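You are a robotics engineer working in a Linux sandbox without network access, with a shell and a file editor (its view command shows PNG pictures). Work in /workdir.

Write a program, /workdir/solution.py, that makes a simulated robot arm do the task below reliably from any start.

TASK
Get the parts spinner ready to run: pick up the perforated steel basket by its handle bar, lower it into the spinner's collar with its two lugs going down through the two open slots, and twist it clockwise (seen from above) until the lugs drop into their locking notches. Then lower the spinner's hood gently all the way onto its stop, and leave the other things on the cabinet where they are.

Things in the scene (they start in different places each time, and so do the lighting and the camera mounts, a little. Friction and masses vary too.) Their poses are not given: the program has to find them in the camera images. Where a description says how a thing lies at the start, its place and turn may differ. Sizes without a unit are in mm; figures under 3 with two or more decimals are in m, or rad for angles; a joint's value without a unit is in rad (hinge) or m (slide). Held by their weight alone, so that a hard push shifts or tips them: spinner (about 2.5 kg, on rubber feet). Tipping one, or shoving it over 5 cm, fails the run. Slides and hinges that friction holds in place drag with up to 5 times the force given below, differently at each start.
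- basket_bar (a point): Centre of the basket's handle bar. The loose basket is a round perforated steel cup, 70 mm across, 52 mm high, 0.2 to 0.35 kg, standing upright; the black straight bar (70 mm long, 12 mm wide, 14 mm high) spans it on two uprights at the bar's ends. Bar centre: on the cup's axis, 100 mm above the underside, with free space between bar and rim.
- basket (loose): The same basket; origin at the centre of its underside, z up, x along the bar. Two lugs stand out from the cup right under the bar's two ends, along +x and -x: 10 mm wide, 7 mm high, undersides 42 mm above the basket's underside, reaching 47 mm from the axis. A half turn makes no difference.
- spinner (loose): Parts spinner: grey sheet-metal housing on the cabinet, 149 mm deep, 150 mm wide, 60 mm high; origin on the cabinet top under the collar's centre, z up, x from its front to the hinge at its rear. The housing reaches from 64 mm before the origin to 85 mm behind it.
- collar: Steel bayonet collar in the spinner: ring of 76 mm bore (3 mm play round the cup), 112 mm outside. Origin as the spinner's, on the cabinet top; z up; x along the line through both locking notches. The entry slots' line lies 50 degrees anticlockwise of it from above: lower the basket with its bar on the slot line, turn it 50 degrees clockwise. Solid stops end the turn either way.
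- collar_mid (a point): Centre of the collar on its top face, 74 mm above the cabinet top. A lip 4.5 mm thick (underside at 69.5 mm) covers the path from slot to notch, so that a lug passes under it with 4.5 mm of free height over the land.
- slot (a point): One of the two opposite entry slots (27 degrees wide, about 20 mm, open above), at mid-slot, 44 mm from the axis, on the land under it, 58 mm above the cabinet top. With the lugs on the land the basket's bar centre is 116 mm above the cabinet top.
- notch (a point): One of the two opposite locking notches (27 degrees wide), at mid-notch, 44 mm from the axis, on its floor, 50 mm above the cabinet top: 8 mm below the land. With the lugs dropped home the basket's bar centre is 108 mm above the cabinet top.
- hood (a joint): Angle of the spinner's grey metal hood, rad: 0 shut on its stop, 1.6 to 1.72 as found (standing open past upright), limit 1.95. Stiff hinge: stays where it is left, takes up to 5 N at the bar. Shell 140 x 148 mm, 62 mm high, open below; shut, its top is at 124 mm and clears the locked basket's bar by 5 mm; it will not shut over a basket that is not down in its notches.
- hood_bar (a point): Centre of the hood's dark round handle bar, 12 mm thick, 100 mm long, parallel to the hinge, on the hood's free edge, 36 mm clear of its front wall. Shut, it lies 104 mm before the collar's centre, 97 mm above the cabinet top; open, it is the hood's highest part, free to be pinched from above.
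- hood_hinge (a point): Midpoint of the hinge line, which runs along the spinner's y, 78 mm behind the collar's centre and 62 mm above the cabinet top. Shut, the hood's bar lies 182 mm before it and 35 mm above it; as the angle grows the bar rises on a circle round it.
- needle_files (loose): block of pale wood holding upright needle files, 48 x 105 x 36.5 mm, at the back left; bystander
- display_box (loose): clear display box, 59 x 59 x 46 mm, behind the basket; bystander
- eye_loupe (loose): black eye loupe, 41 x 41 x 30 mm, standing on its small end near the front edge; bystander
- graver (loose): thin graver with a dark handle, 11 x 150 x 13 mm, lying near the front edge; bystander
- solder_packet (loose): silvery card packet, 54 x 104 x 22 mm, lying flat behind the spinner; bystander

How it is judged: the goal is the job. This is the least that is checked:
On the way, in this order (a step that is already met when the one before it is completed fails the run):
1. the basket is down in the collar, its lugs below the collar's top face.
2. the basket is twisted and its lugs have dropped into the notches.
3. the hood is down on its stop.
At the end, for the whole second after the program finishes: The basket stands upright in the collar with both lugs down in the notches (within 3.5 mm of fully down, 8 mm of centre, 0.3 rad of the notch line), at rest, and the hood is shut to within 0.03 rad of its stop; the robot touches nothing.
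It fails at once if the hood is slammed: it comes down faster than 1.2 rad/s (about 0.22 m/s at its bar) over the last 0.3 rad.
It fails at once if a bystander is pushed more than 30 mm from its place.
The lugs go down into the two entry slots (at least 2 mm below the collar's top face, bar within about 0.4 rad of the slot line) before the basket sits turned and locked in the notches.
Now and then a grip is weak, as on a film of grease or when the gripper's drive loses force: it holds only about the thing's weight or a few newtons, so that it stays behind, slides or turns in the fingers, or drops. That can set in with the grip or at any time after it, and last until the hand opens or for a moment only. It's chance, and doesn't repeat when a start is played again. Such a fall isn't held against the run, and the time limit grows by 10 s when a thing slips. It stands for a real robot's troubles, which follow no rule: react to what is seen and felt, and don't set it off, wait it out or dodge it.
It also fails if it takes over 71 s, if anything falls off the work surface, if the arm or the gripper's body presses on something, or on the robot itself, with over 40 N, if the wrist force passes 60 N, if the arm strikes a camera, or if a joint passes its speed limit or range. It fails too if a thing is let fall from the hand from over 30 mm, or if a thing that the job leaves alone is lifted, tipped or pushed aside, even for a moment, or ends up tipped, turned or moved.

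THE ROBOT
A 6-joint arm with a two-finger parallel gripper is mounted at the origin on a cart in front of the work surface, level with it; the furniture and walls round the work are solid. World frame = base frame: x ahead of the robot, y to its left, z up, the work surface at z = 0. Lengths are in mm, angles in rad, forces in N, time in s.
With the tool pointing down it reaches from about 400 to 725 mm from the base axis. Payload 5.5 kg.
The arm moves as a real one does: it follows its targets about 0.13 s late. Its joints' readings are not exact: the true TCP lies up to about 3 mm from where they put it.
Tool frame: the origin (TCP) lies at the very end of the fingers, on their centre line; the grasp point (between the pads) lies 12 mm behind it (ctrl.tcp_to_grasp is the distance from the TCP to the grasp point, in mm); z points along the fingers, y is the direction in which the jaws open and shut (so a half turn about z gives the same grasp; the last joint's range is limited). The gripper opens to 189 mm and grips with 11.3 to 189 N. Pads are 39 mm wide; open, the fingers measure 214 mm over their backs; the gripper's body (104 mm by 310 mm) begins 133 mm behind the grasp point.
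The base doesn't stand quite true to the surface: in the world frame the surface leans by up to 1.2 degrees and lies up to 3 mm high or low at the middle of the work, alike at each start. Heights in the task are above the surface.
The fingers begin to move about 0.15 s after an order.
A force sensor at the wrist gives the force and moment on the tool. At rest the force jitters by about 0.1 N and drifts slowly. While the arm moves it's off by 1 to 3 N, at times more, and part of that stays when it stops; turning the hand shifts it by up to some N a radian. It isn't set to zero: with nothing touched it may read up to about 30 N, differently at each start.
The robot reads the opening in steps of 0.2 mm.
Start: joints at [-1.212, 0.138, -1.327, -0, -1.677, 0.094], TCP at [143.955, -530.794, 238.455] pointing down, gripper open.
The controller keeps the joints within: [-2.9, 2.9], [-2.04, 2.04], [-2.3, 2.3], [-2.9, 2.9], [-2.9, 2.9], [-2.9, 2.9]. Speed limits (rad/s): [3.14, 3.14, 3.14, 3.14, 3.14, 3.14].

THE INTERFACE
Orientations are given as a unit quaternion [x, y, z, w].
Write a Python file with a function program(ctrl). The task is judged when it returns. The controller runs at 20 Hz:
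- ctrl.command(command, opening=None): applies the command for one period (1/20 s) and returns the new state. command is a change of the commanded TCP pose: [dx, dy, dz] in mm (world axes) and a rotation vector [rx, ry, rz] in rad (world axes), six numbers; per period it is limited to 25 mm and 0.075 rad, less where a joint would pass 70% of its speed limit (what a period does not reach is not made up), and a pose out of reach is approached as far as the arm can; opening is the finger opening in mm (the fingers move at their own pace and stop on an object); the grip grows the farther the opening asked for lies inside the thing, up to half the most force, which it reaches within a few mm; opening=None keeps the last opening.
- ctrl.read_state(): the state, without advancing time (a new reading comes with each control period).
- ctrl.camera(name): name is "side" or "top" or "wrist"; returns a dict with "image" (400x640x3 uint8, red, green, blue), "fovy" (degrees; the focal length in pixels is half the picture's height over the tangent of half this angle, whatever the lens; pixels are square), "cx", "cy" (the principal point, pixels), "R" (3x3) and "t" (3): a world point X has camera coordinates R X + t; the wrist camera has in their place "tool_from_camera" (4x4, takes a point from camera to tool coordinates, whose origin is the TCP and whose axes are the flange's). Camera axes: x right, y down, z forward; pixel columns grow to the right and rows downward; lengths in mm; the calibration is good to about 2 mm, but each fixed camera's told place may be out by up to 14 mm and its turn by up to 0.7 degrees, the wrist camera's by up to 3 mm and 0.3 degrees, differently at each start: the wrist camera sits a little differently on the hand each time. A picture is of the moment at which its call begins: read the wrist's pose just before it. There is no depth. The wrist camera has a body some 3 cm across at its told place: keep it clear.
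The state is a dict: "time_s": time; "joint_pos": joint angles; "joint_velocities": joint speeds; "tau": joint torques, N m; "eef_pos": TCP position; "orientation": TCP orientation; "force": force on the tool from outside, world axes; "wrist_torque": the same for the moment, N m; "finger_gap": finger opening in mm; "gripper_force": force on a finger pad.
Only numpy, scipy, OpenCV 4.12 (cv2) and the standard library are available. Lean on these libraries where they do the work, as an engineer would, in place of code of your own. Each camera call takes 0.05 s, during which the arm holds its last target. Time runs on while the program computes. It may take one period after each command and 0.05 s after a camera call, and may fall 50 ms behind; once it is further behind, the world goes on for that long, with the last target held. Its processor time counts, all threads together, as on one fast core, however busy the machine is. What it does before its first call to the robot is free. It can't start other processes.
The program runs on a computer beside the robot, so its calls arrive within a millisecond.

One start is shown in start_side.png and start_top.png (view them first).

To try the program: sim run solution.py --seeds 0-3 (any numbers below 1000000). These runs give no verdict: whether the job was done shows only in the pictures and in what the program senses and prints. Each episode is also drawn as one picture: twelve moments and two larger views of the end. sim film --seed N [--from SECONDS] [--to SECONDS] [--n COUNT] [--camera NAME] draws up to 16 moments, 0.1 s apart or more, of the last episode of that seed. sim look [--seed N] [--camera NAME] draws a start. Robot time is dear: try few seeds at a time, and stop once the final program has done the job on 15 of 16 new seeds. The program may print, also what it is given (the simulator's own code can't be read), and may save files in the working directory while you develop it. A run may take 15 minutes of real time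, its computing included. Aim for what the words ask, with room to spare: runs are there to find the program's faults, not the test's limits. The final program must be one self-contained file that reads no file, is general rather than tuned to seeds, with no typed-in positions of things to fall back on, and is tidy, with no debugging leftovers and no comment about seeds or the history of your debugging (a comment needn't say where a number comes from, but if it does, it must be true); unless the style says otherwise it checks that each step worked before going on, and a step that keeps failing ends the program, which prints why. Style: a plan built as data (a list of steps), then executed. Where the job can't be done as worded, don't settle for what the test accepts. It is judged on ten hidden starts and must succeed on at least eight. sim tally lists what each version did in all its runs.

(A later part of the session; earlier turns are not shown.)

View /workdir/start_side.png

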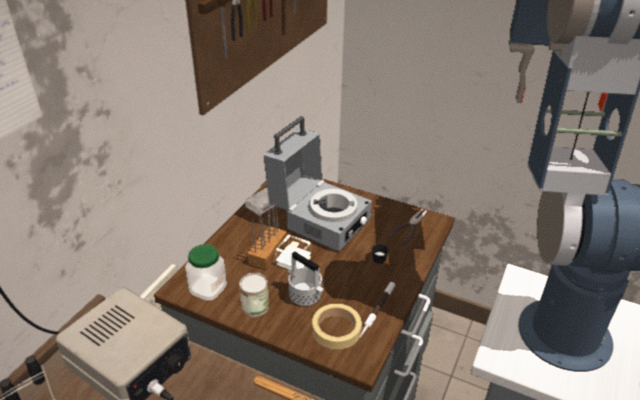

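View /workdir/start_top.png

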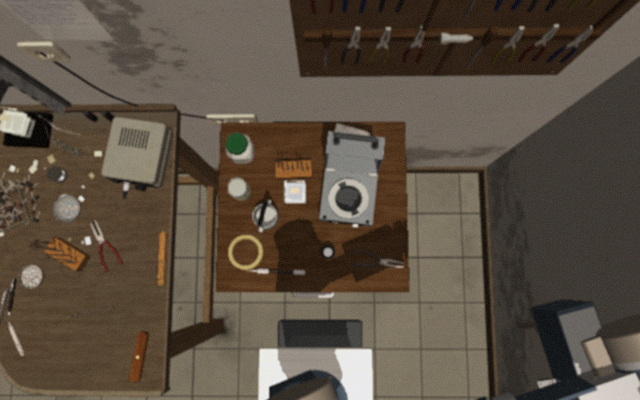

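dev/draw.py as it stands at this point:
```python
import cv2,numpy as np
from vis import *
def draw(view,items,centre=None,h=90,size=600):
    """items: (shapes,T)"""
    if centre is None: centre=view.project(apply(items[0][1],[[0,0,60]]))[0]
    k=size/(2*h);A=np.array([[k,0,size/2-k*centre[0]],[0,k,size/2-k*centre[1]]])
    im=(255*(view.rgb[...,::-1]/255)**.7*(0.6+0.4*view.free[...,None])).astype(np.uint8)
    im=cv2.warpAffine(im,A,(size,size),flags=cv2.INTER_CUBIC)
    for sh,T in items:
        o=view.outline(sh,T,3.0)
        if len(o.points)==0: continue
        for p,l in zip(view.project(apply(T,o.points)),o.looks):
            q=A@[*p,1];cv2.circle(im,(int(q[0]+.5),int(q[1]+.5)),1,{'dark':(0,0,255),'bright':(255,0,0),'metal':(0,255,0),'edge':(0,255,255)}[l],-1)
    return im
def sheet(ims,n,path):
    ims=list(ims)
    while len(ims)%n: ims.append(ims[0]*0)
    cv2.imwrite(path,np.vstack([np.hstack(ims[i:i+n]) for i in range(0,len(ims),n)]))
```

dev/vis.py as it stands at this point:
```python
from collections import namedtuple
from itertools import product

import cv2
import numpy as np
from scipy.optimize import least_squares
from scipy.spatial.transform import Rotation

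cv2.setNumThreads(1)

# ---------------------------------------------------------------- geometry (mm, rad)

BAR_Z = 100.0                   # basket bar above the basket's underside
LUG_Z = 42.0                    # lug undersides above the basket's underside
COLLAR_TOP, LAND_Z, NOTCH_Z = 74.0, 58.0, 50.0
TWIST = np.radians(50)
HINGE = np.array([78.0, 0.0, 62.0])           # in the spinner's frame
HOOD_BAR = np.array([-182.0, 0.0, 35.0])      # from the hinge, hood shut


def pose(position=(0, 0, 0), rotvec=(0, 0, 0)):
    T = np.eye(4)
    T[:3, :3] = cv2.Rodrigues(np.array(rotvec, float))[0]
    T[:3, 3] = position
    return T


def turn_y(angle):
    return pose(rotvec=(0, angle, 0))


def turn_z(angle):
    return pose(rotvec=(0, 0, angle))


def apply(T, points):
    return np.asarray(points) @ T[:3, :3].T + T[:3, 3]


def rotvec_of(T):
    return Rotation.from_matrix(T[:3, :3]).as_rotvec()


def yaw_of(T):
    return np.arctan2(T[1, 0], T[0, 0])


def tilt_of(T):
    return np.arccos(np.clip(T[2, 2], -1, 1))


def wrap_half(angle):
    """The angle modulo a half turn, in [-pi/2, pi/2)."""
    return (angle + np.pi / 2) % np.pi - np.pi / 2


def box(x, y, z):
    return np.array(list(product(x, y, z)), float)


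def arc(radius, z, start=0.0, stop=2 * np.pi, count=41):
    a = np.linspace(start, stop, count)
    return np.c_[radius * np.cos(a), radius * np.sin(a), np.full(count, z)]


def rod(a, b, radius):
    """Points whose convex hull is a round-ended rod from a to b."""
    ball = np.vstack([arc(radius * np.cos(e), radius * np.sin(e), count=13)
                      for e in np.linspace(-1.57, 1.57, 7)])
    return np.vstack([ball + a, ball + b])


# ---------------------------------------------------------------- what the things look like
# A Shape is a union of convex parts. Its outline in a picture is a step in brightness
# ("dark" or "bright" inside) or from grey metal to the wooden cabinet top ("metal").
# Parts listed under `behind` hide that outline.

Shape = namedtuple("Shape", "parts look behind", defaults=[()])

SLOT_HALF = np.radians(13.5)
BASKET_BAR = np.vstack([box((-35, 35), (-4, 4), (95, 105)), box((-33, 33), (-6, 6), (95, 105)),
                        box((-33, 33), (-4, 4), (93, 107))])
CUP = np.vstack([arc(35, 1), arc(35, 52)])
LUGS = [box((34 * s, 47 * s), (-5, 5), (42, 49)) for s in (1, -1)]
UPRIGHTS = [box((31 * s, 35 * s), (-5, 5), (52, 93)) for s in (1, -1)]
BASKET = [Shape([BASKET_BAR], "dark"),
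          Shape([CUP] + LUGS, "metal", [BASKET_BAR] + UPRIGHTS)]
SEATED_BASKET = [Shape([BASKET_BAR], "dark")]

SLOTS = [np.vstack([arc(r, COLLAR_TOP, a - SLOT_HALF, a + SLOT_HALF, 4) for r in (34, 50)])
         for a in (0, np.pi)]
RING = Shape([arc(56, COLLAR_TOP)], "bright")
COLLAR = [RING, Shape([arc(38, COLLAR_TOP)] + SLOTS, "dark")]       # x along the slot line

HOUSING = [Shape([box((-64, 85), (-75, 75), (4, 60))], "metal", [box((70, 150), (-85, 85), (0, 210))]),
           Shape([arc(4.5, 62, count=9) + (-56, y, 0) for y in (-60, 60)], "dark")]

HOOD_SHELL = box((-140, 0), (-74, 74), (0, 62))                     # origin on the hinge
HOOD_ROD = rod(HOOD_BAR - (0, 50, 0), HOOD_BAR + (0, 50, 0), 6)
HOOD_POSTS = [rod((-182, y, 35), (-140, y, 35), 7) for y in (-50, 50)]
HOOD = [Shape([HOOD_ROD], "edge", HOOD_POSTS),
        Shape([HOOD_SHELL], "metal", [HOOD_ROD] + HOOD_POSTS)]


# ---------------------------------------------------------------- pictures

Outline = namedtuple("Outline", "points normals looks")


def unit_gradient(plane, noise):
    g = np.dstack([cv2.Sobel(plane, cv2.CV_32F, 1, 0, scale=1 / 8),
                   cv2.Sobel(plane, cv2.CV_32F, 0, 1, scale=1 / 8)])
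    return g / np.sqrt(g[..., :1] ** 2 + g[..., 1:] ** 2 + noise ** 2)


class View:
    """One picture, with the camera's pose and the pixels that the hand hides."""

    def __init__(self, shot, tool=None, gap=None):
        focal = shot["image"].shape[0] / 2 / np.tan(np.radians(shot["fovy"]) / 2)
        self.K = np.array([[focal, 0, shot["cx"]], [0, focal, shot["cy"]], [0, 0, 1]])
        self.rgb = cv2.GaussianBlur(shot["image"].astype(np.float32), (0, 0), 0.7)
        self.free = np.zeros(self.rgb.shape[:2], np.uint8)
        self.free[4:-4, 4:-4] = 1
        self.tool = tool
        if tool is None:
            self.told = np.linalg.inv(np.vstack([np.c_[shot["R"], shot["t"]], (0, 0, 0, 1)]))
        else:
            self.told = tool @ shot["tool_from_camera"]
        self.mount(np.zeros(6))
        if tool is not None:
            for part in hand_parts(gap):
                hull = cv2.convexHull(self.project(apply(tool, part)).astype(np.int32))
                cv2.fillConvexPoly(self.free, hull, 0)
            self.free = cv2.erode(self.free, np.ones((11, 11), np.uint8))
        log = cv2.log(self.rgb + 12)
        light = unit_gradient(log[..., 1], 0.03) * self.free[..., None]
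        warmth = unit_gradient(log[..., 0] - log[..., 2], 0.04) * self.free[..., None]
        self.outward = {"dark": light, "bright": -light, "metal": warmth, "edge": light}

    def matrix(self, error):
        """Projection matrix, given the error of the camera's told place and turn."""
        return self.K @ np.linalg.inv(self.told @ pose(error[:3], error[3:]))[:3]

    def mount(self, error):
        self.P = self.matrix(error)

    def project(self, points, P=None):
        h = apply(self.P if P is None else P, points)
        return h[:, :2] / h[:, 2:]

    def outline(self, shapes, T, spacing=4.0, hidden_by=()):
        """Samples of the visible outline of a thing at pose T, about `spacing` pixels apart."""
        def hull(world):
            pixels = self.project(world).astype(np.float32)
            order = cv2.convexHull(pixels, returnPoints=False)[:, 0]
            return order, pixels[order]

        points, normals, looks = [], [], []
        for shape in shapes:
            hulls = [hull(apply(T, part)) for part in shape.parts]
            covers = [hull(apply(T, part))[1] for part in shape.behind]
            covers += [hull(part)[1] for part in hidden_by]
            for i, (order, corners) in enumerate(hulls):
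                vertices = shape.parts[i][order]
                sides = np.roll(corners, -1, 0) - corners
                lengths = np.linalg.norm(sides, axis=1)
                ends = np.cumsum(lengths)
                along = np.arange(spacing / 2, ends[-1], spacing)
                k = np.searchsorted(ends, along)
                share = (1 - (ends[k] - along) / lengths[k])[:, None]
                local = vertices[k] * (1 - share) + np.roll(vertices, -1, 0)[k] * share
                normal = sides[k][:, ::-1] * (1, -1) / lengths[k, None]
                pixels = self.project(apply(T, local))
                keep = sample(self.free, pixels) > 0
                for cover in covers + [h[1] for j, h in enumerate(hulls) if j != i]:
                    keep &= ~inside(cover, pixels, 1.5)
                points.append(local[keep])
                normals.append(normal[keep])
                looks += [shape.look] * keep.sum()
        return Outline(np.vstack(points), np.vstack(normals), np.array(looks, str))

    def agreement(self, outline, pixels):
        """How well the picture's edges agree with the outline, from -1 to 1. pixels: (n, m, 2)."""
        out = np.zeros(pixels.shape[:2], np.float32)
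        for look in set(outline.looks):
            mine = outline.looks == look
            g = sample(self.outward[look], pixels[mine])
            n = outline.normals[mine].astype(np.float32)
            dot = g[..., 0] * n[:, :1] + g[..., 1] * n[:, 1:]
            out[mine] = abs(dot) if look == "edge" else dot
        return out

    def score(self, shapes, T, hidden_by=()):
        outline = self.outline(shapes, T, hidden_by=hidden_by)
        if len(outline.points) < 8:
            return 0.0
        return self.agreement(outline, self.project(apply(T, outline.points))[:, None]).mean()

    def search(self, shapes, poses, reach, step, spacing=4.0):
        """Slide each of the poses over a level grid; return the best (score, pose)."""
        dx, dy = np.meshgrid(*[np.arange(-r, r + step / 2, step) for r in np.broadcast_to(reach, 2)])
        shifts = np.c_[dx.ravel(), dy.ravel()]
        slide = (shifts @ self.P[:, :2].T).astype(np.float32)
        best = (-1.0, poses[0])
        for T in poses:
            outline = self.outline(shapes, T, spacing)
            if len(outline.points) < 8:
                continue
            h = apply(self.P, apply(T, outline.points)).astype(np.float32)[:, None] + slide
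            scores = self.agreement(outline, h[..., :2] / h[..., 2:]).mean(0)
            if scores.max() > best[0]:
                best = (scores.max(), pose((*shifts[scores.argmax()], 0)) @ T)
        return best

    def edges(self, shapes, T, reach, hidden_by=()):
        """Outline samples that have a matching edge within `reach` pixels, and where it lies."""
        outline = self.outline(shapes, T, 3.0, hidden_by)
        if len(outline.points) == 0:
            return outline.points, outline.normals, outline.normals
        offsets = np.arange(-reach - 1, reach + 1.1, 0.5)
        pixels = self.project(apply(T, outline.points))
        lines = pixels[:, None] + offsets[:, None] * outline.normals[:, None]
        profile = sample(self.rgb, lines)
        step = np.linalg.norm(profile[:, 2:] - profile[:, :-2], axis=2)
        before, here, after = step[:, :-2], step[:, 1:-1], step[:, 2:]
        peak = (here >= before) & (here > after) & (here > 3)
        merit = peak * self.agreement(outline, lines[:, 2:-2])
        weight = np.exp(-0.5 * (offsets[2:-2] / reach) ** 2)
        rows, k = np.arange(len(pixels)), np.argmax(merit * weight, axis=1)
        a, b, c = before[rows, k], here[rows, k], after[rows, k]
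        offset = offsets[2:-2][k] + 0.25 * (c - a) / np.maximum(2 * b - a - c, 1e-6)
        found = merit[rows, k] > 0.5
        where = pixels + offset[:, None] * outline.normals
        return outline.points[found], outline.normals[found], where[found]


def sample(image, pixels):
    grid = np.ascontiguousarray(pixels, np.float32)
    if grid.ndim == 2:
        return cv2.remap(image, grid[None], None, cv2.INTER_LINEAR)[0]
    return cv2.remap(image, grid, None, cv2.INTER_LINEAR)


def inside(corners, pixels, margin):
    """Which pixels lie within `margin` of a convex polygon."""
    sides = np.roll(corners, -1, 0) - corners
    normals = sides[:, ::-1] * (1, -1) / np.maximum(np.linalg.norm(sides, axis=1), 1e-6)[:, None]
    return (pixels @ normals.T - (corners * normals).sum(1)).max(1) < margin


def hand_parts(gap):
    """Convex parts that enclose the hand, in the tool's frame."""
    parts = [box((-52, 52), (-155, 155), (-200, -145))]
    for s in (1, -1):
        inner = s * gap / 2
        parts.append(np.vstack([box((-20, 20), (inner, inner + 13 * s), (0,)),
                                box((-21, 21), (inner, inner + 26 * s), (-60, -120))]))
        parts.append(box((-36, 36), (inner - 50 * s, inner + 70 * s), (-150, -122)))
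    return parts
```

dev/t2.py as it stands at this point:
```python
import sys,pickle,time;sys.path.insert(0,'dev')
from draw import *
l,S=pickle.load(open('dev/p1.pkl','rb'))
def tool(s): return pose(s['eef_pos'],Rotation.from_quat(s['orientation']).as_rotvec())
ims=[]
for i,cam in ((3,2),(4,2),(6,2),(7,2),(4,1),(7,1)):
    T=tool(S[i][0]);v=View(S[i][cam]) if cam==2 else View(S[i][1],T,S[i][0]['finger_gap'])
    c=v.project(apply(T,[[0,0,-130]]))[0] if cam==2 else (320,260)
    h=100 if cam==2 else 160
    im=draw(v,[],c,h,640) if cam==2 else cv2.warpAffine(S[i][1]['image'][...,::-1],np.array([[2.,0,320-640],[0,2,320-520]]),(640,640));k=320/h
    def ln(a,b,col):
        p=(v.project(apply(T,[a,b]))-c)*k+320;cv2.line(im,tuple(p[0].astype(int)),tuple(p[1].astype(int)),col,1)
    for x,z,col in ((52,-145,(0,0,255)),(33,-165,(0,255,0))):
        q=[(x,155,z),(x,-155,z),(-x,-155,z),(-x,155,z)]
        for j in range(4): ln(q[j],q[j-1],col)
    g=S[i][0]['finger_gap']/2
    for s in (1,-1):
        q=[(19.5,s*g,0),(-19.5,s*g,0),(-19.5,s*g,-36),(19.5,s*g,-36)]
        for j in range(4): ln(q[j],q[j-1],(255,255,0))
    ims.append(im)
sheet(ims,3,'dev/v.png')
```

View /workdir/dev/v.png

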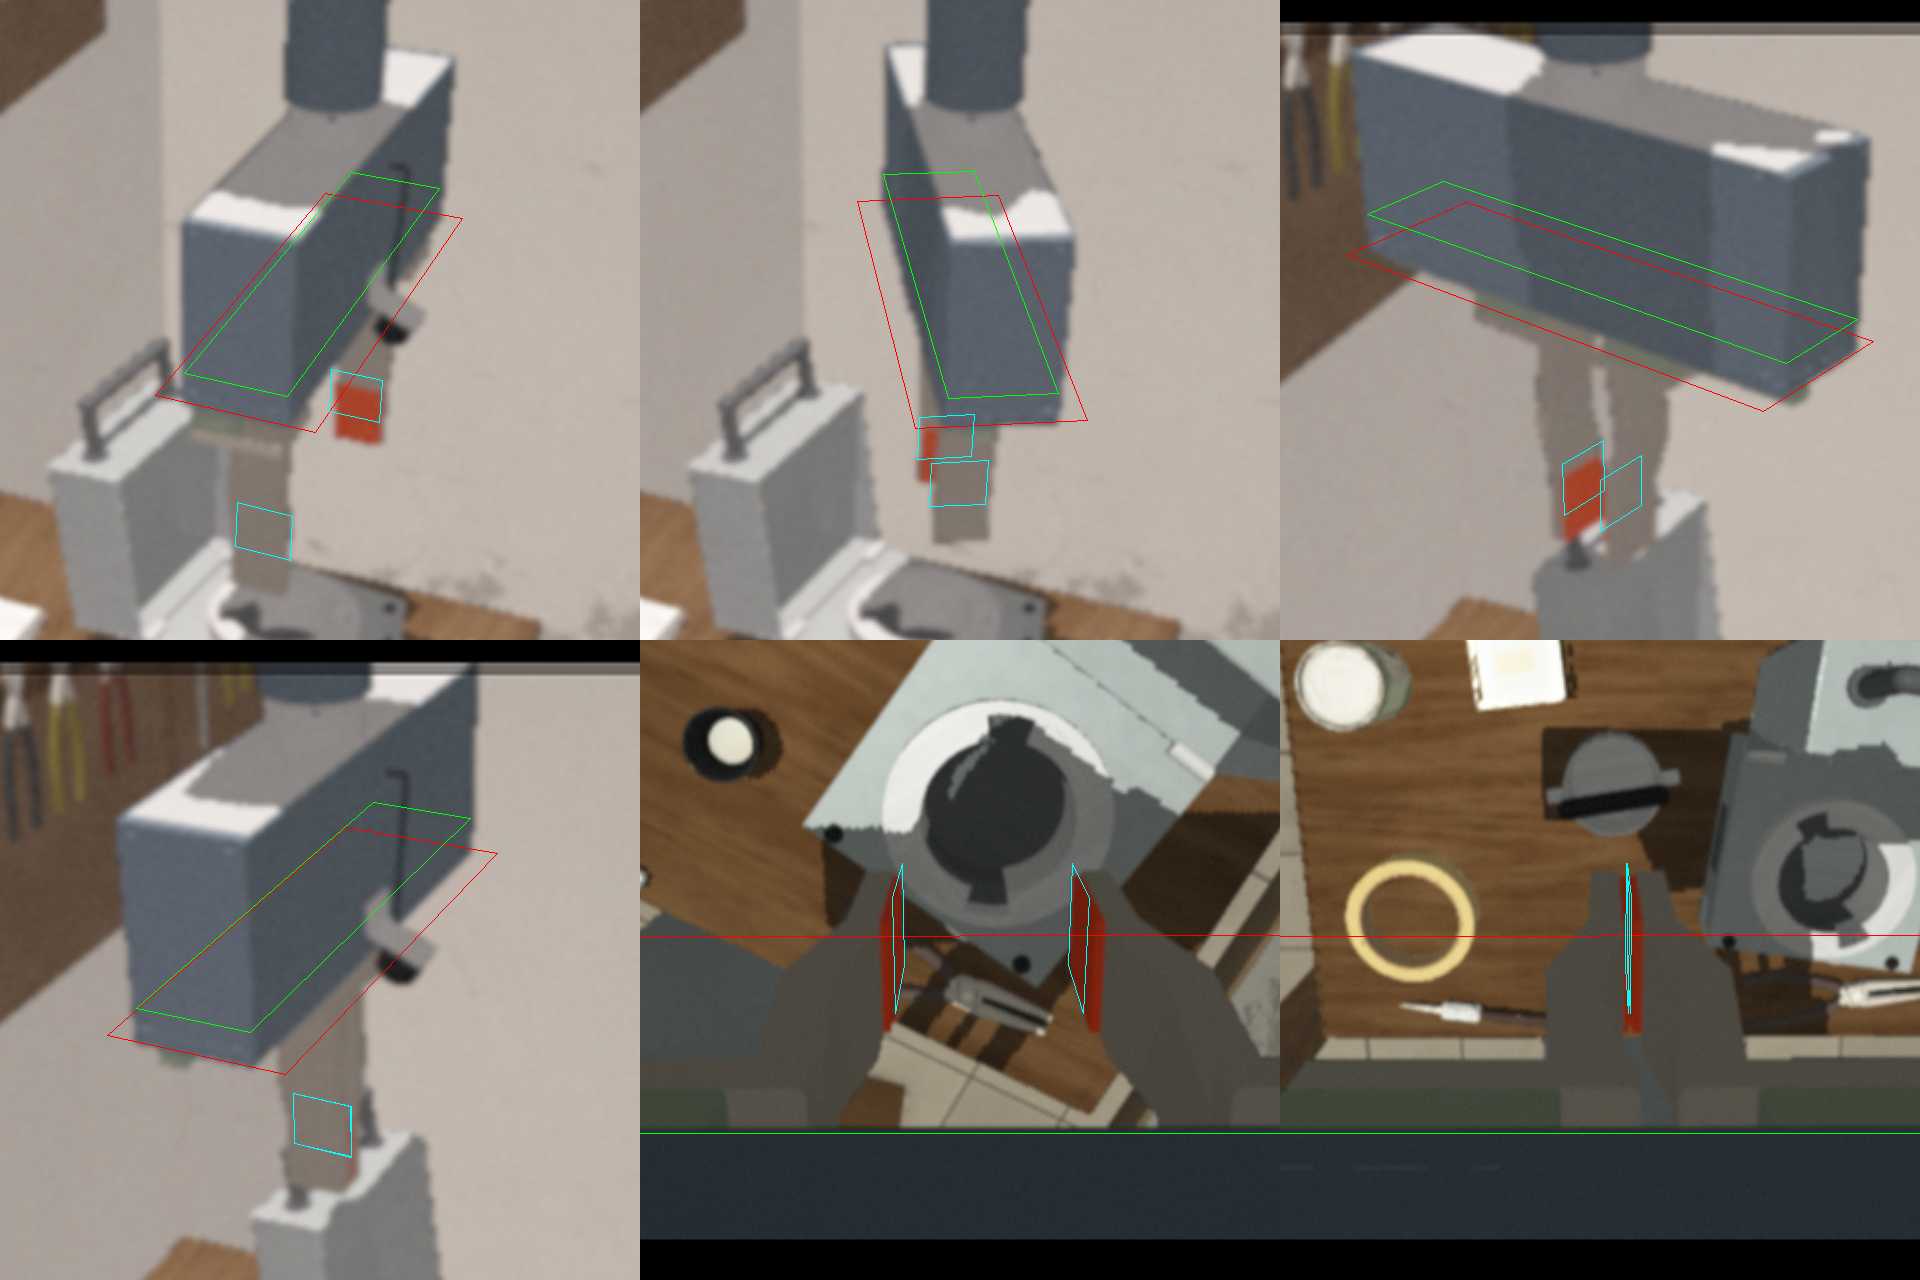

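```bash
cd /workdir; python3 - <<'E'
s=open('dev/vis.py').read()
a=s.index('def hand_parts')
s=s[:a]+'''def hand_parts(gap):
    """Convex parts that enclose the hand, in the tool's frame."""
    parts = [box((-70, 36), (-155, 155), (-190, -165))]
    for s in (1, -1):
        inner = s * gap / 2
        parts.append(np.vstack([box((-20, 20), (inner, inner + 13 * s), (0,)),
                                box((-20, 20), (inner, inner + 21 * s), (-45,))]))
        parts.append(np.vstack([box((-20, 20), (inner, inner + 21 * s), (-45,)),
                                box((-21, 21), (inner, inner + 26 * s), (-75, -140))]))
        parts.append(box((-30, 30), (inner, inner + 62 * s), (-165, -142)))
    return parts
'''
s=s.replace('''        self.outward = {"dark": light, "bright": -light, "metal": warmth, "edge": light}''','''        red = unit_gradient(log[..., 1] - log[..., 0], 0.1)
        self.outward = {"dark": light, "bright": -light, "edge": light, "metal": warmth, "red": red}''')
s=s.replace('keep = sample(self.free, pixels) > 0','keep = (sample(self.free, pixels) > 0) | (shape.look == "red")')
open('dev/vis.py','w').write(s)
s=open('dev/draw.py').read().replace("'edge':","'red':(255,255,0),'edge':");open('dev/draw.py','w').write(s)
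E
cat > dev/t3.py <<'E'
import sys,pickle,time;sys.path.insert(0,'dev')
from draw import *
np.set_printoptions(precision=2,suppress=True)
l,S=pickle.load(open('dev/p1.pkl','rb'))
def tool(s): return pose(s['eef_pos'],Rotation.from_quat(s['orientation']).as_rotvec())
V=[View(x[1],tool(x[0]),x[0]['finger_gap']) for x in S]
v=V[1]
s1,C=v.search(COLLAR,[pose((480,-105,0),(0,0,.35))],35,2);print(s1,C[:3,3])
s3,B=v.search(BASKET,[pose((530,40,0),(0,0,a)) for a in np.arange(-1.57,1.57,.1)],35,2);print(s3,B[:3,3])
M=dict(collar=COLLAR,housing=HOUSING,hood=HOOD,basket=BASKET)
def P(x):
    tl=pose(rotvec=(*x[6:8],0));sp=pose(x[8:11])@tl@turn_z(x[11])
    return dict(housing=sp,collar=sp@turn_z(x[12]),hood=sp@pose(HINGE)@turn_y(x[13]),basket=pose(x[14:17])@tl@turn_z(x[17]))
def run(idx):
  x0=np.r_[np.zeros(8),C[:3,3],-.14,.5,1.66,B[:3,3],yaw_of(B)]
  sig=np.r_[2,2,2,.004,.004,.004,.015,.015,50,50,4,1,1,1,50,50,4,1]
  x=x0.copy()
  for reach in (6,4,2,2):
    p=P(x);D=[]
    for i in idx:
        V[i].mount(x[:6])
        for n in M: D.append((i,n,*V[i].edges(M[n],p[n],reach,[] if n=='hood' else [apply(p['hood'],HOOD_SHELL)])))
    def res(x,raw=False):
        p=P(x);Ps={i:V[i].matrix(x[:6]) for i in idx}
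        r=[((V[i].project(apply(p[n],q),Ps[i])-w)*nn).sum(1) for i,n,q,nn,w in D]
        if raw: return r
        r=np.concatenate(r);return np.r_[r/(1+(r/.5)**2)**.3,(x-x0)/sig]
    x=least_squares(res,x,x_scale=sig,method='lm').x
  print(idx,x[:3],np.degrees(x[3:8]),x[8:11],np.degrees(x[11:13]),x[13].round(3),x[14:17],np.degrees(x[17]).round(1))
  return x,D,res(x,True)
for idx in ([1,3],[1,3,6],[3,4,5],[2,6,8],[1,2,3,4,5,6,7,8]): x,D,r=run(idx)
for d,rr in zip(D,r):
    if len(rr): print(d[0],d[1],len(rr),np.round([np.median(rr),np.median(abs(rr)),V[d[0]].score(M[d[1]],P(x)[d[1]])],2))
p=P(x)
ims=[draw(V[3],[(M[n],p[n]) for n in M],None,90),draw(V[4],[(M[n],p[n]) for n in ['basket']],None,55),draw(V[5],[(M[n],p[n]) for n in ['basket']],None,40),draw(V[2],[(M[n],p[n]) for n in M],(350,90),100)]
# pads
def pads(g,a): return [Shape([box((a[0],a[1]),(s*(g/2+a[4]),s*(g/2+a[2])),(-a[3],a[5]))],'red') for s in (1,-1)]
for i in (0,1,5,4): V[i].mount(x[:6])
a=[-19.5,19.5,2,45,0,0]
ims+=[draw(V[1],[(pads(188.46,a),V[1].tool)],c,50) for c in ((187,255),(482,255))]
sheet(ims,3,'dev/v.png');pickle.dump(x,open('dev/x1.pkl','wb'))
E
python3 dev/t3.py
```

View /workdir/dev/v.png

```text
0.7429873 [ 467. -108.    0.]
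0.9196196 [529.  43.   0.]
[1, 3] [ 0.    0.17 -0.69] [-0.16 -0.01  0.1  -0.01  1.02] [ 463.46 -108.28    0.22] [-7.85 29.57] 1.691 [524.38  44.08  -3.07] -80.9
[1, 3, 6] [ 0.88 -2.58 -1.28] [-0.04  0.02  0.33 -0.18  0.94] [ 467.02 -109.58   -0.09] [-8.16 29.76] 1.691 [528.65  41.99  -2.28] -81.4
[3, 4, 5] [ 1.22 -1.98 -1.11] [-0.11 -0.05  0.56  0.03  1.09] [ 465.71 -109.25   -0.17] [-8.23 29.75] 1.671 [528.02  41.74  -2.11] -81.4
[2, 6, 8] [-0.32 -1.34 -1.07] [ 0.13  0.11  0.38 -0.21  0.9 ] [ 466.9  -109.25   -0.96] [-8.22 29.97] 1.661 [528.56  42.24  -1.8 ] -81.6
[1, 2, 3, 4, 5, 6, 7, 8] [ 1.15 -1.67 -0.99] [-0.   -0.03  0.61 -0.11  1.  ] [ 466.2  -109.48   -0.26] [-8.38 29.77] 1.672 [528.55  41.49  -1.95] -81.4
1 collar 130 [-0.02  0.23  0.75]
1 housing 98 [0.   0.33 0.94]
1 hood 136 [0.15 0.67 0.61]
1 basket 84 [0.04 0.31 0.94]
2 collar 135 [0.04 0.22 0.79]
2 housing 113 [-0.19  0.26  0.94]
2 hood 133 [-0.22  0.42  0.58]
2 basket 96 [-0.02  0.38  0.95]
3 collar 209 [0.01 0.23 0.83]
3 housing 154 [-0.2   0.27  0.96]
3 hood 53 [0.22 0.25 0.4 ]
3 basket 134 [0.21 0.37 0.96]
4 collar 184 [-0.    0.18  0.85]
4 housing 116 [-0.41  0.44  0.94]
4 hood 93 [0.25 0.87 0.45]
4 basket 144 [0.27 0.37 0.95]
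5 collar 76 [-0.04  0.2   0.8 ]
5 housing 60 [-0.16  0.26  0.96]
5 hood 136 [0.14 0.7  0.49]
5 basket 96 [0.3  0.33 0.94]
6 collar 57 [-0.02  0.21  0.86]
6 housing 25 [-0.41  0.47  0.95]
6 hood 30 [-0.8   0.8   0.93]
6 basket 88 [0.05 0.32 0.96]
7 collar 144 [0.01 0.24 0.86]
7 housing 76 [-0.15  0.28  0.96]
7 hood 135 [0.12 0.8  0.49]
7 basket 96 [0.28 0.32 0.94]
8 collar 82 [0.24 0.42 0.78]
8 housing 40 [0.08 0.29 0.86]
8 hood 89 [0.05 0.3  0.55]
8 basket 78 [0.29 0.42 0.95]
```

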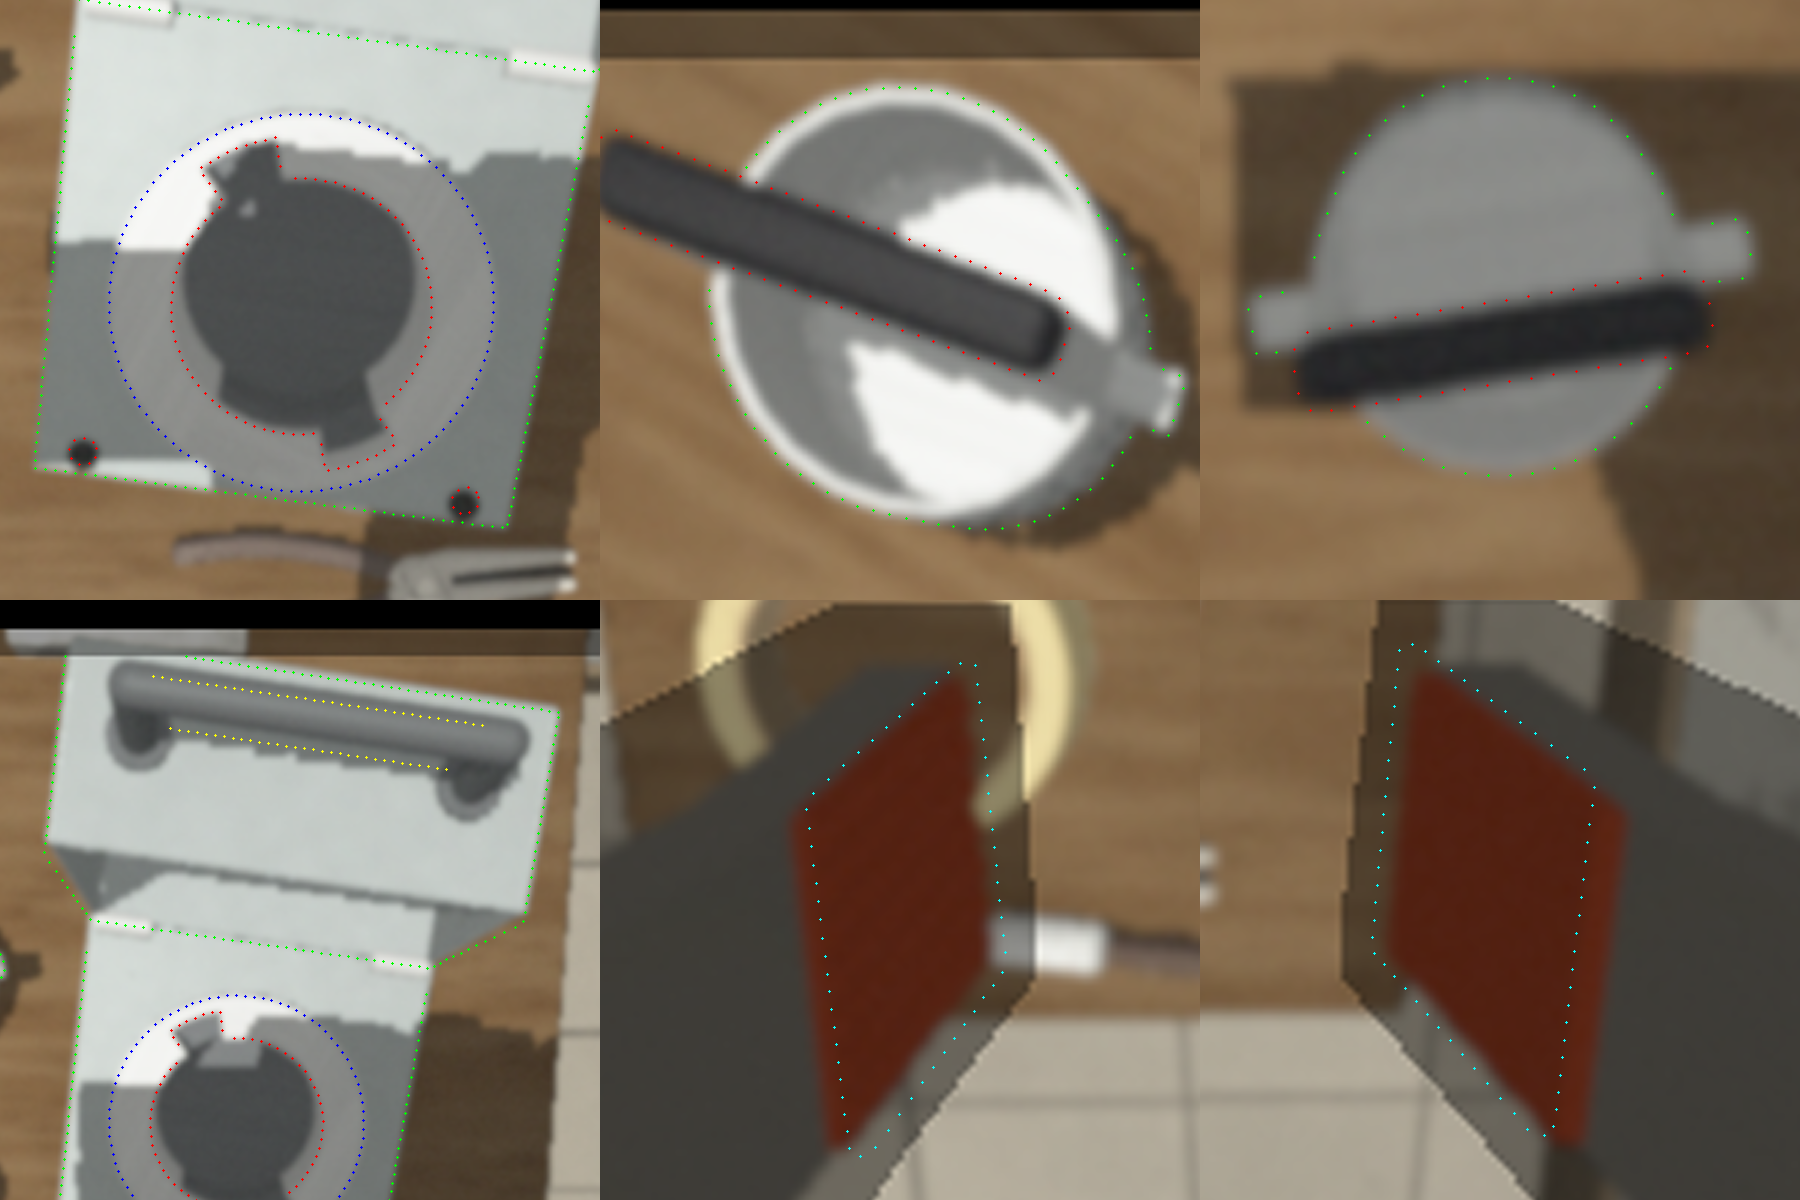

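```bash
cd /workdir; cat > dev/t4.py <<'E'
import sys,pickle,time;sys.path.insert(0,'dev')
from draw import *
np.set_printoptions(precision=2,suppress=True)
l,S=pickle.load(open('dev/p1.pkl','rb'))
def tool(s): return pose(s['eef_pos'],Rotation.from_quat(s['orientation']).as_rotvec())
V=[View(x[1],tool(x[0]),x[0]['finger_gap']) for x in S]
x=pickle.load(open('dev/x1.pkl','rb'))
import vis
print([round(s[0]['finger_gap'],1) for s in S])
# pad corner pixels by red mask
for i in (0,1,5,4,6,7):
    im=S[i][1]['image'].astype(np.float32);im=cv2.resize(im,None,fx=4,fy=4,interpolation=cv2.INTER_CUBIC)
    m=((im[...,0]-2.0*im[...,1])>-5).astype(np.uint8);m[:800]=0;m[1260:]=0
    cs=sorted(cv2.findContours(m,0,1)[0],key=cv2.contourArea)[-2:]
    print(i,[((cv2.approxPolyDP(c,5,True)[:,0]-1.5)/4).round(1).tolist() for c in cs])
ims=[]
for i,c in ((0,(187,255)),(0,(482,255)),(5,(254,255)),(5,(414,255)),(6,(335,255)),(7,(335,255))):
    V[i].mount(x[:6]);V[i].free[:]=1;g=S[i][0]['finger_gap']
    ims.append(draw(V[i],[([Shape([box((-18.5,18.5),(s*(g/2+1),s*(g/2+3)),(-48,0))],'red') for s in (1,-1)],V[i].tool)],c,50))
sheet(ims,3,'dev/v.png')
E
python3 dev/t4.py
```

View /workdir/dev/v.png

```text
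[188.5, 188.5, 188.5, 188.5, 60.0, 100.0, 29.9, 0.5, 60.0, 60.0, 60.0]
0 [[[196.1, 217.6], [168.6, 242.4], [174.1, 295.6], [176.1, 297.9], [179.4, 296.6], [202.6, 263.4], [199.1, 222.4]], [[468.1, 217.1], [463.4, 263.6], [490.1, 294.6], [495.6, 295.9], [502.9, 240.6], [475.1, 219.1]]]
1 [[[196.4, 217.6], [168.9, 241.6], [175.9, 296.1], [179.9, 293.9], [201.1, 266.1], [201.6, 248.9], [198.4, 239.9], [199.1, 222.4]], [[468.9, 216.9], [466.4, 224.1], [463.1, 264.4], [490.9, 295.6], [493.9, 296.1], [496.4, 292.6], [502.9, 240.6], [473.6, 218.1]]]
5 [[[259.6, 217.4], [245.4, 241.1], [249.4, 296.9], [252.6, 294.9], [254.4, 286.1], [258.6, 279.6], [264.1, 263.1], [262.4, 222.4]], [[406.1, 217.9], [401.4, 265.1], [416.1, 294.9], [420.9, 296.4], [423.1, 292.9], [426.9, 240.9], [409.9, 218.6]]]
4 [[[287.9, 217.9], [279.9, 240.4], [281.4, 293.1], [282.9, 295.4], [287.6, 288.9], [292.1, 263.1], [291.9, 230.1], [290.4, 221.4]], [[377.6, 217.9], [373.6, 263.6], [384.1, 294.4], [388.6, 296.1], [392.4, 241.4], [381.9, 220.1]]]
6 [[[310.9, 216.9], [307.9, 219.9], [305.6, 240.9], [307.1, 295.6], [311.4, 291.9], [312.9, 264.9], [312.9, 220.4]], [[356.4, 216.4], [354.9, 218.1], [353.9, 262.4], [361.1, 294.9], [364.4, 294.9], [366.6, 240.9], [359.6, 219.1]]]
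7 [[[330.6, 217.6], [331.6, 295.4], [333.4, 295.9], [334.9, 293.1], [336.1, 295.9], [339.6, 296.1], [340.9, 238.1], [337.9, 218.6]]]
```

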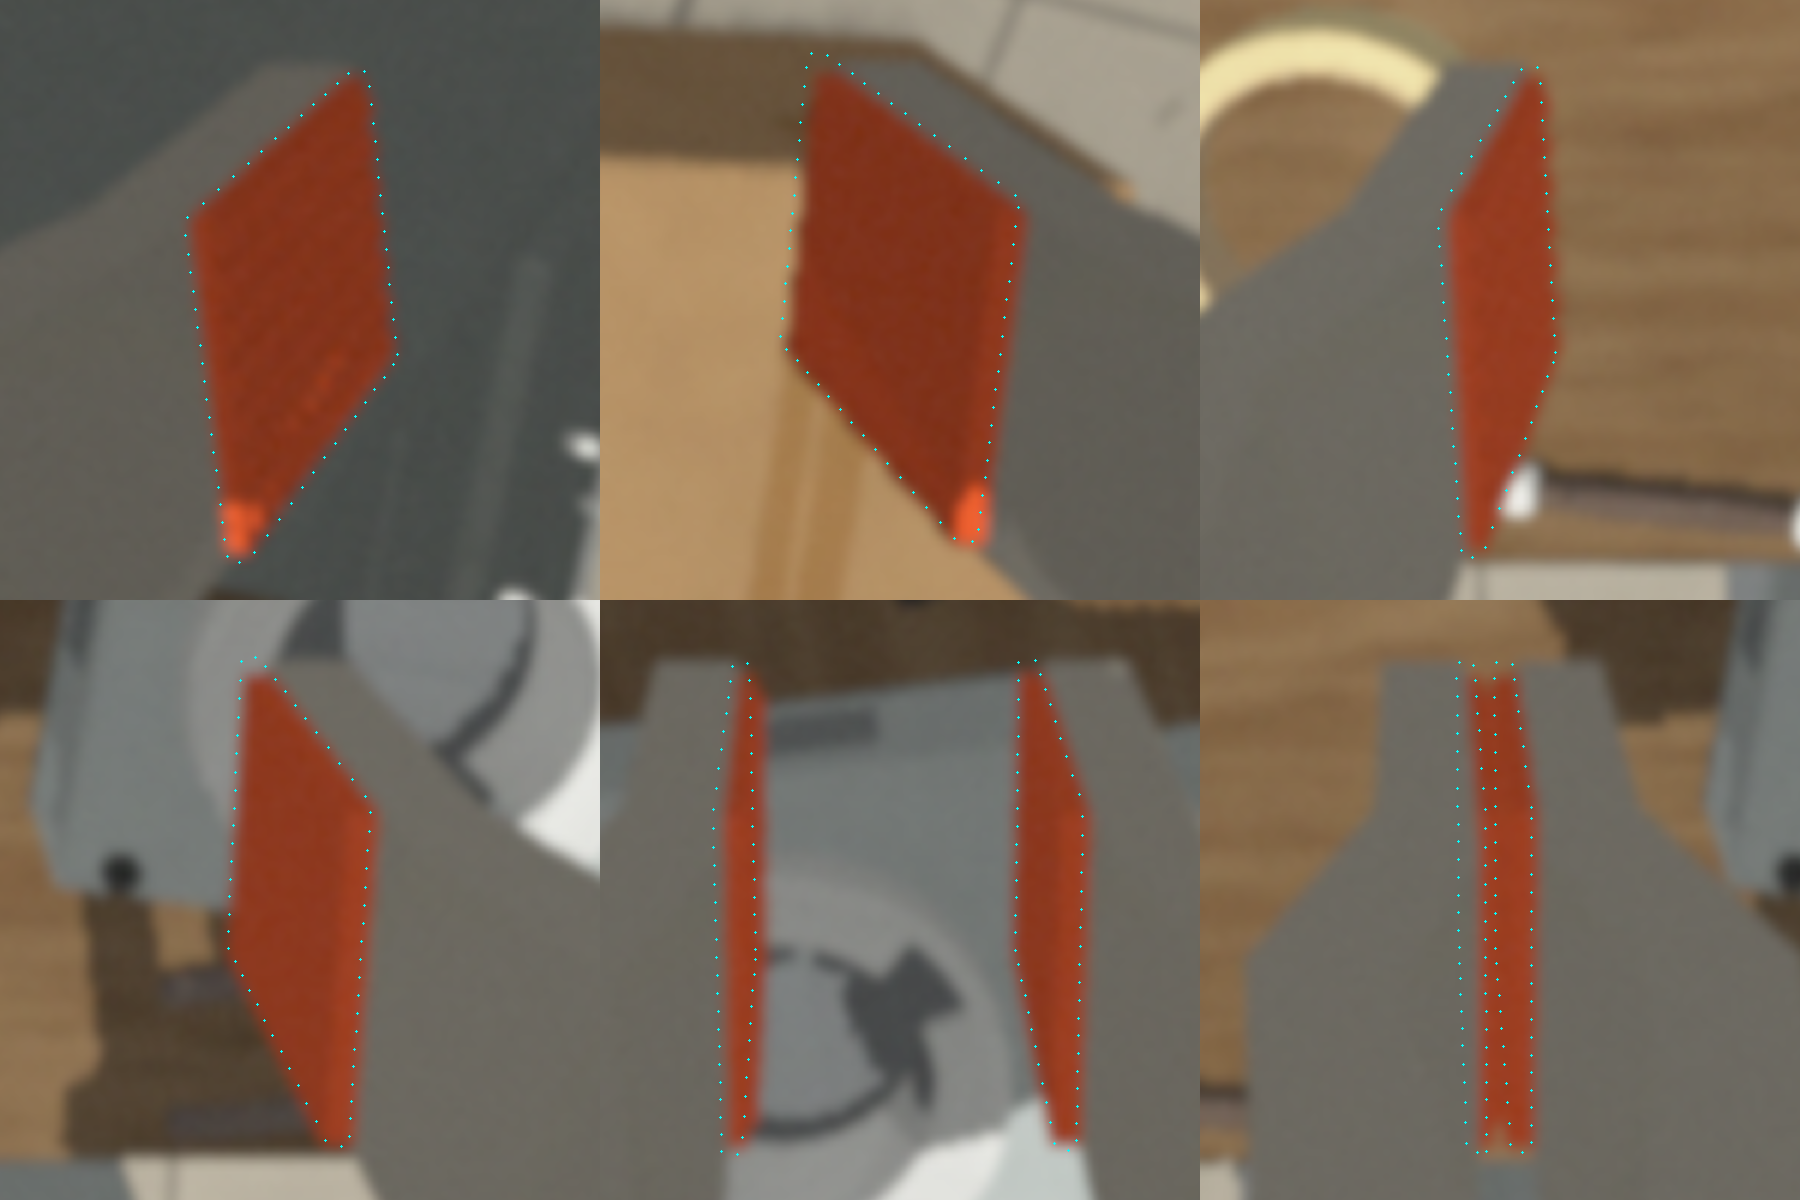

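```bash
cd /workdir; cat > dev/t5.py <<'E'
import sys,pickle,time;sys.path.insert(0,'dev')
from draw import *
np.set_printoptions(precision=2,suppress=True)
l,S=pickle.load(open('dev/p1.pkl','rb'))
def tool(s): return pose(s['eef_pos'],Rotation.from_quat(s['orientation']).as_rotvec())
V=[View(x[1],tool(x[0]),x[0]['finger_gap']) for x in S]
x=pickle.load(open('dev/x1.pkl','rb'))
a0=np.array([18.5,0,2.5,48,1.]);y=np.r_[np.zeros(6),a0]
def part(g,a,s): return box((-a[0],a[0]),(s*(g/2+a[1]),s*(g/2+a[2])),(-a[3],-a[4]))
for reach in (6,3,2,2):
    D=[];a=y[6:].copy()
    for i in (0,1,2,3,4,5,6,8):
        V[i].mount(y[:6]);g=S[i][0]['finger_gap']
        for s in (1,-1):
            q,n,w=V[i].edges([Shape([part(g,a,s)],'red')],V[i].tool,reach);c=part(g,a,s)
            D.append((i,g,s,(q-c[0])/(c[7]-c[0]),n,w))
    def res(y):
        r=[]
        for i,g,s,u,n,w in D:
            c=part(g,y[6:],s);r.append(((V[i].project(apply(V[i].tool,c[0]+u*(c[7]-c[0])),V[i].matrix(y[:6]))-w)*n).sum(1))
        r=np.concatenate(r);return np.r_[r/(1+(r/.5)**2)**.3,y[:3]/2,y[3:6]/.003,(y[6:]-a0)/[1,1,1,3,.7]]
    o=least_squares(res,y,x_scale='jac');y=o.x;print(y[:3],np.degrees(y[3:6]),y[6:],np.median(abs(o.fun)))
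for m in (x[:6],y[:6]):
    print(apply(V[0].told@pose(m[:3],m[3:])@np.linalg.inv(V[0].told),apply(V[0].tool,[[0,0,0],[0,0,100]]))@V[0].tool[:3,:3]-V[0].tool[:3,3]@V[0].tool[:3,:3])
E
python3 dev/t5.py
```

```text
[-1.4  -1.44  1.9 ] [0.06 0.36 0.02] [17.76 -0.06  2.68 46.5   1.35] 0.17288415425952405
[-1.4  -1.53  1.87] [0.05 0.36 0.03] [17.76 -0.06  2.7  46.48  1.35] 0.18255677893542196
[-1.41 -1.53  1.92] [0.05 0.37 0.04] [17.75 -0.06  2.7  46.45  1.36] 0.17712401156961757
[-1.42 -1.49  1.87] [0.05 0.37 0.03] [17.76 -0.06  2.7  46.48  1.35] 0.17707625151139017
[[ 1.77  0.74 -0.55]
 [ 1.76  0.97 99.45]]
[[  1.21   0.24   2.22]
 [  1.3    0.88 102.22]]
```

```bash
cd /workdir; cat > dev/t6.py <<'E'
import sys,pickle,time;sys.path.insert(0,'dev')
from draw import *
np.set_printoptions(precision=2,suppress=True)
l,S=pickle.load(open('dev/p1.pkl','rb'))
def tool(s): return pose(s['eef_pos'],Rotation.from_quat(s['orientation']).as_rotvec())
sd,tp=View(S[0][2]),View(S[0][3])
def tri(a,pa,b,pb):
    X=cv2.triangulatePoints(a.P,b.P,np.array(pa,float),np.array(pb,float));return (X[:3]/X[3]).T
print(tri(sd,(188,129),tp,(305,77)))
w=View(S[9][1],tool(S[9][0]),60);w2=View(S[10][1],tool(S[10][0]),60)
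print(w.told[:3,3],w2.told[:3,3])
cv2.imwrite('dev/v.png',np.vstack([np.hstack([S[0][2]['image'],S[0][3]['image']]),np.hstack([S[9][1]['image'],S[10][1]['image']])])[...,::-1])
A=np.vstack([np.c_[np.eye(3),tool(s[0])[:3,:3]] for s in S]);F=np.concatenate([s[0]['force'] for s in S])
x=np.linalg.lstsq(A,F,rcond=None)[0];print(x,(A@x-F).reshape(-1,3))
F=np.concatenate([s[0]['wrist_torque'] for s in S]);x=np.linalg.lstsq(A,F,rcond=None)[0];print(x,(A@x-F).reshape(-1,3))
E
python3 dev/t6.py
```

View /workdir/dev/v.png

```text
[[845.04  21.95 274.83]]
[ 810.52 -114.43  546.16] [ 745.64 -111.91  564.53]
[  4.04   3.07 -14.77  -6.94  -3.42   3.09] [[-0.07  0.05 -0.08]
 [ 0.02  0.31 -0.37]
 [-0.14 -0.03  0.27]
 [ 0.23 -0.16  0.03]
 [-0.08 -0.04 -0.21]
 [ 0.06  0.19  0.49]
 [-0.   -0.07  0.07]
 [ 0.15 -0.07 -0.05]
 [-0.13 -0.02 -0.29]
 [-0.   -0.2  -0.13]
 [-0.04  0.05  0.27]]
[ 0.11 -0.09 -0.03 -0.06 -0.35 -0.08] [[ 0.07  0.08 -0.05]
 [ 0.01  0.11  0.01]
 [ 0.    0.11  0.01]
 [-0.    0.1   0.01]
 [-0.03  0.1   0.02]
 [ 0.01  0.11  0.01]
 [-0.04  0.06  0.03]
 [-0.    0.11  0.01]
 [-0.01  0.12  0.01]
 [-0.01  0.11  0.  ]
 [ 0.   -1.02 -0.06]]
```

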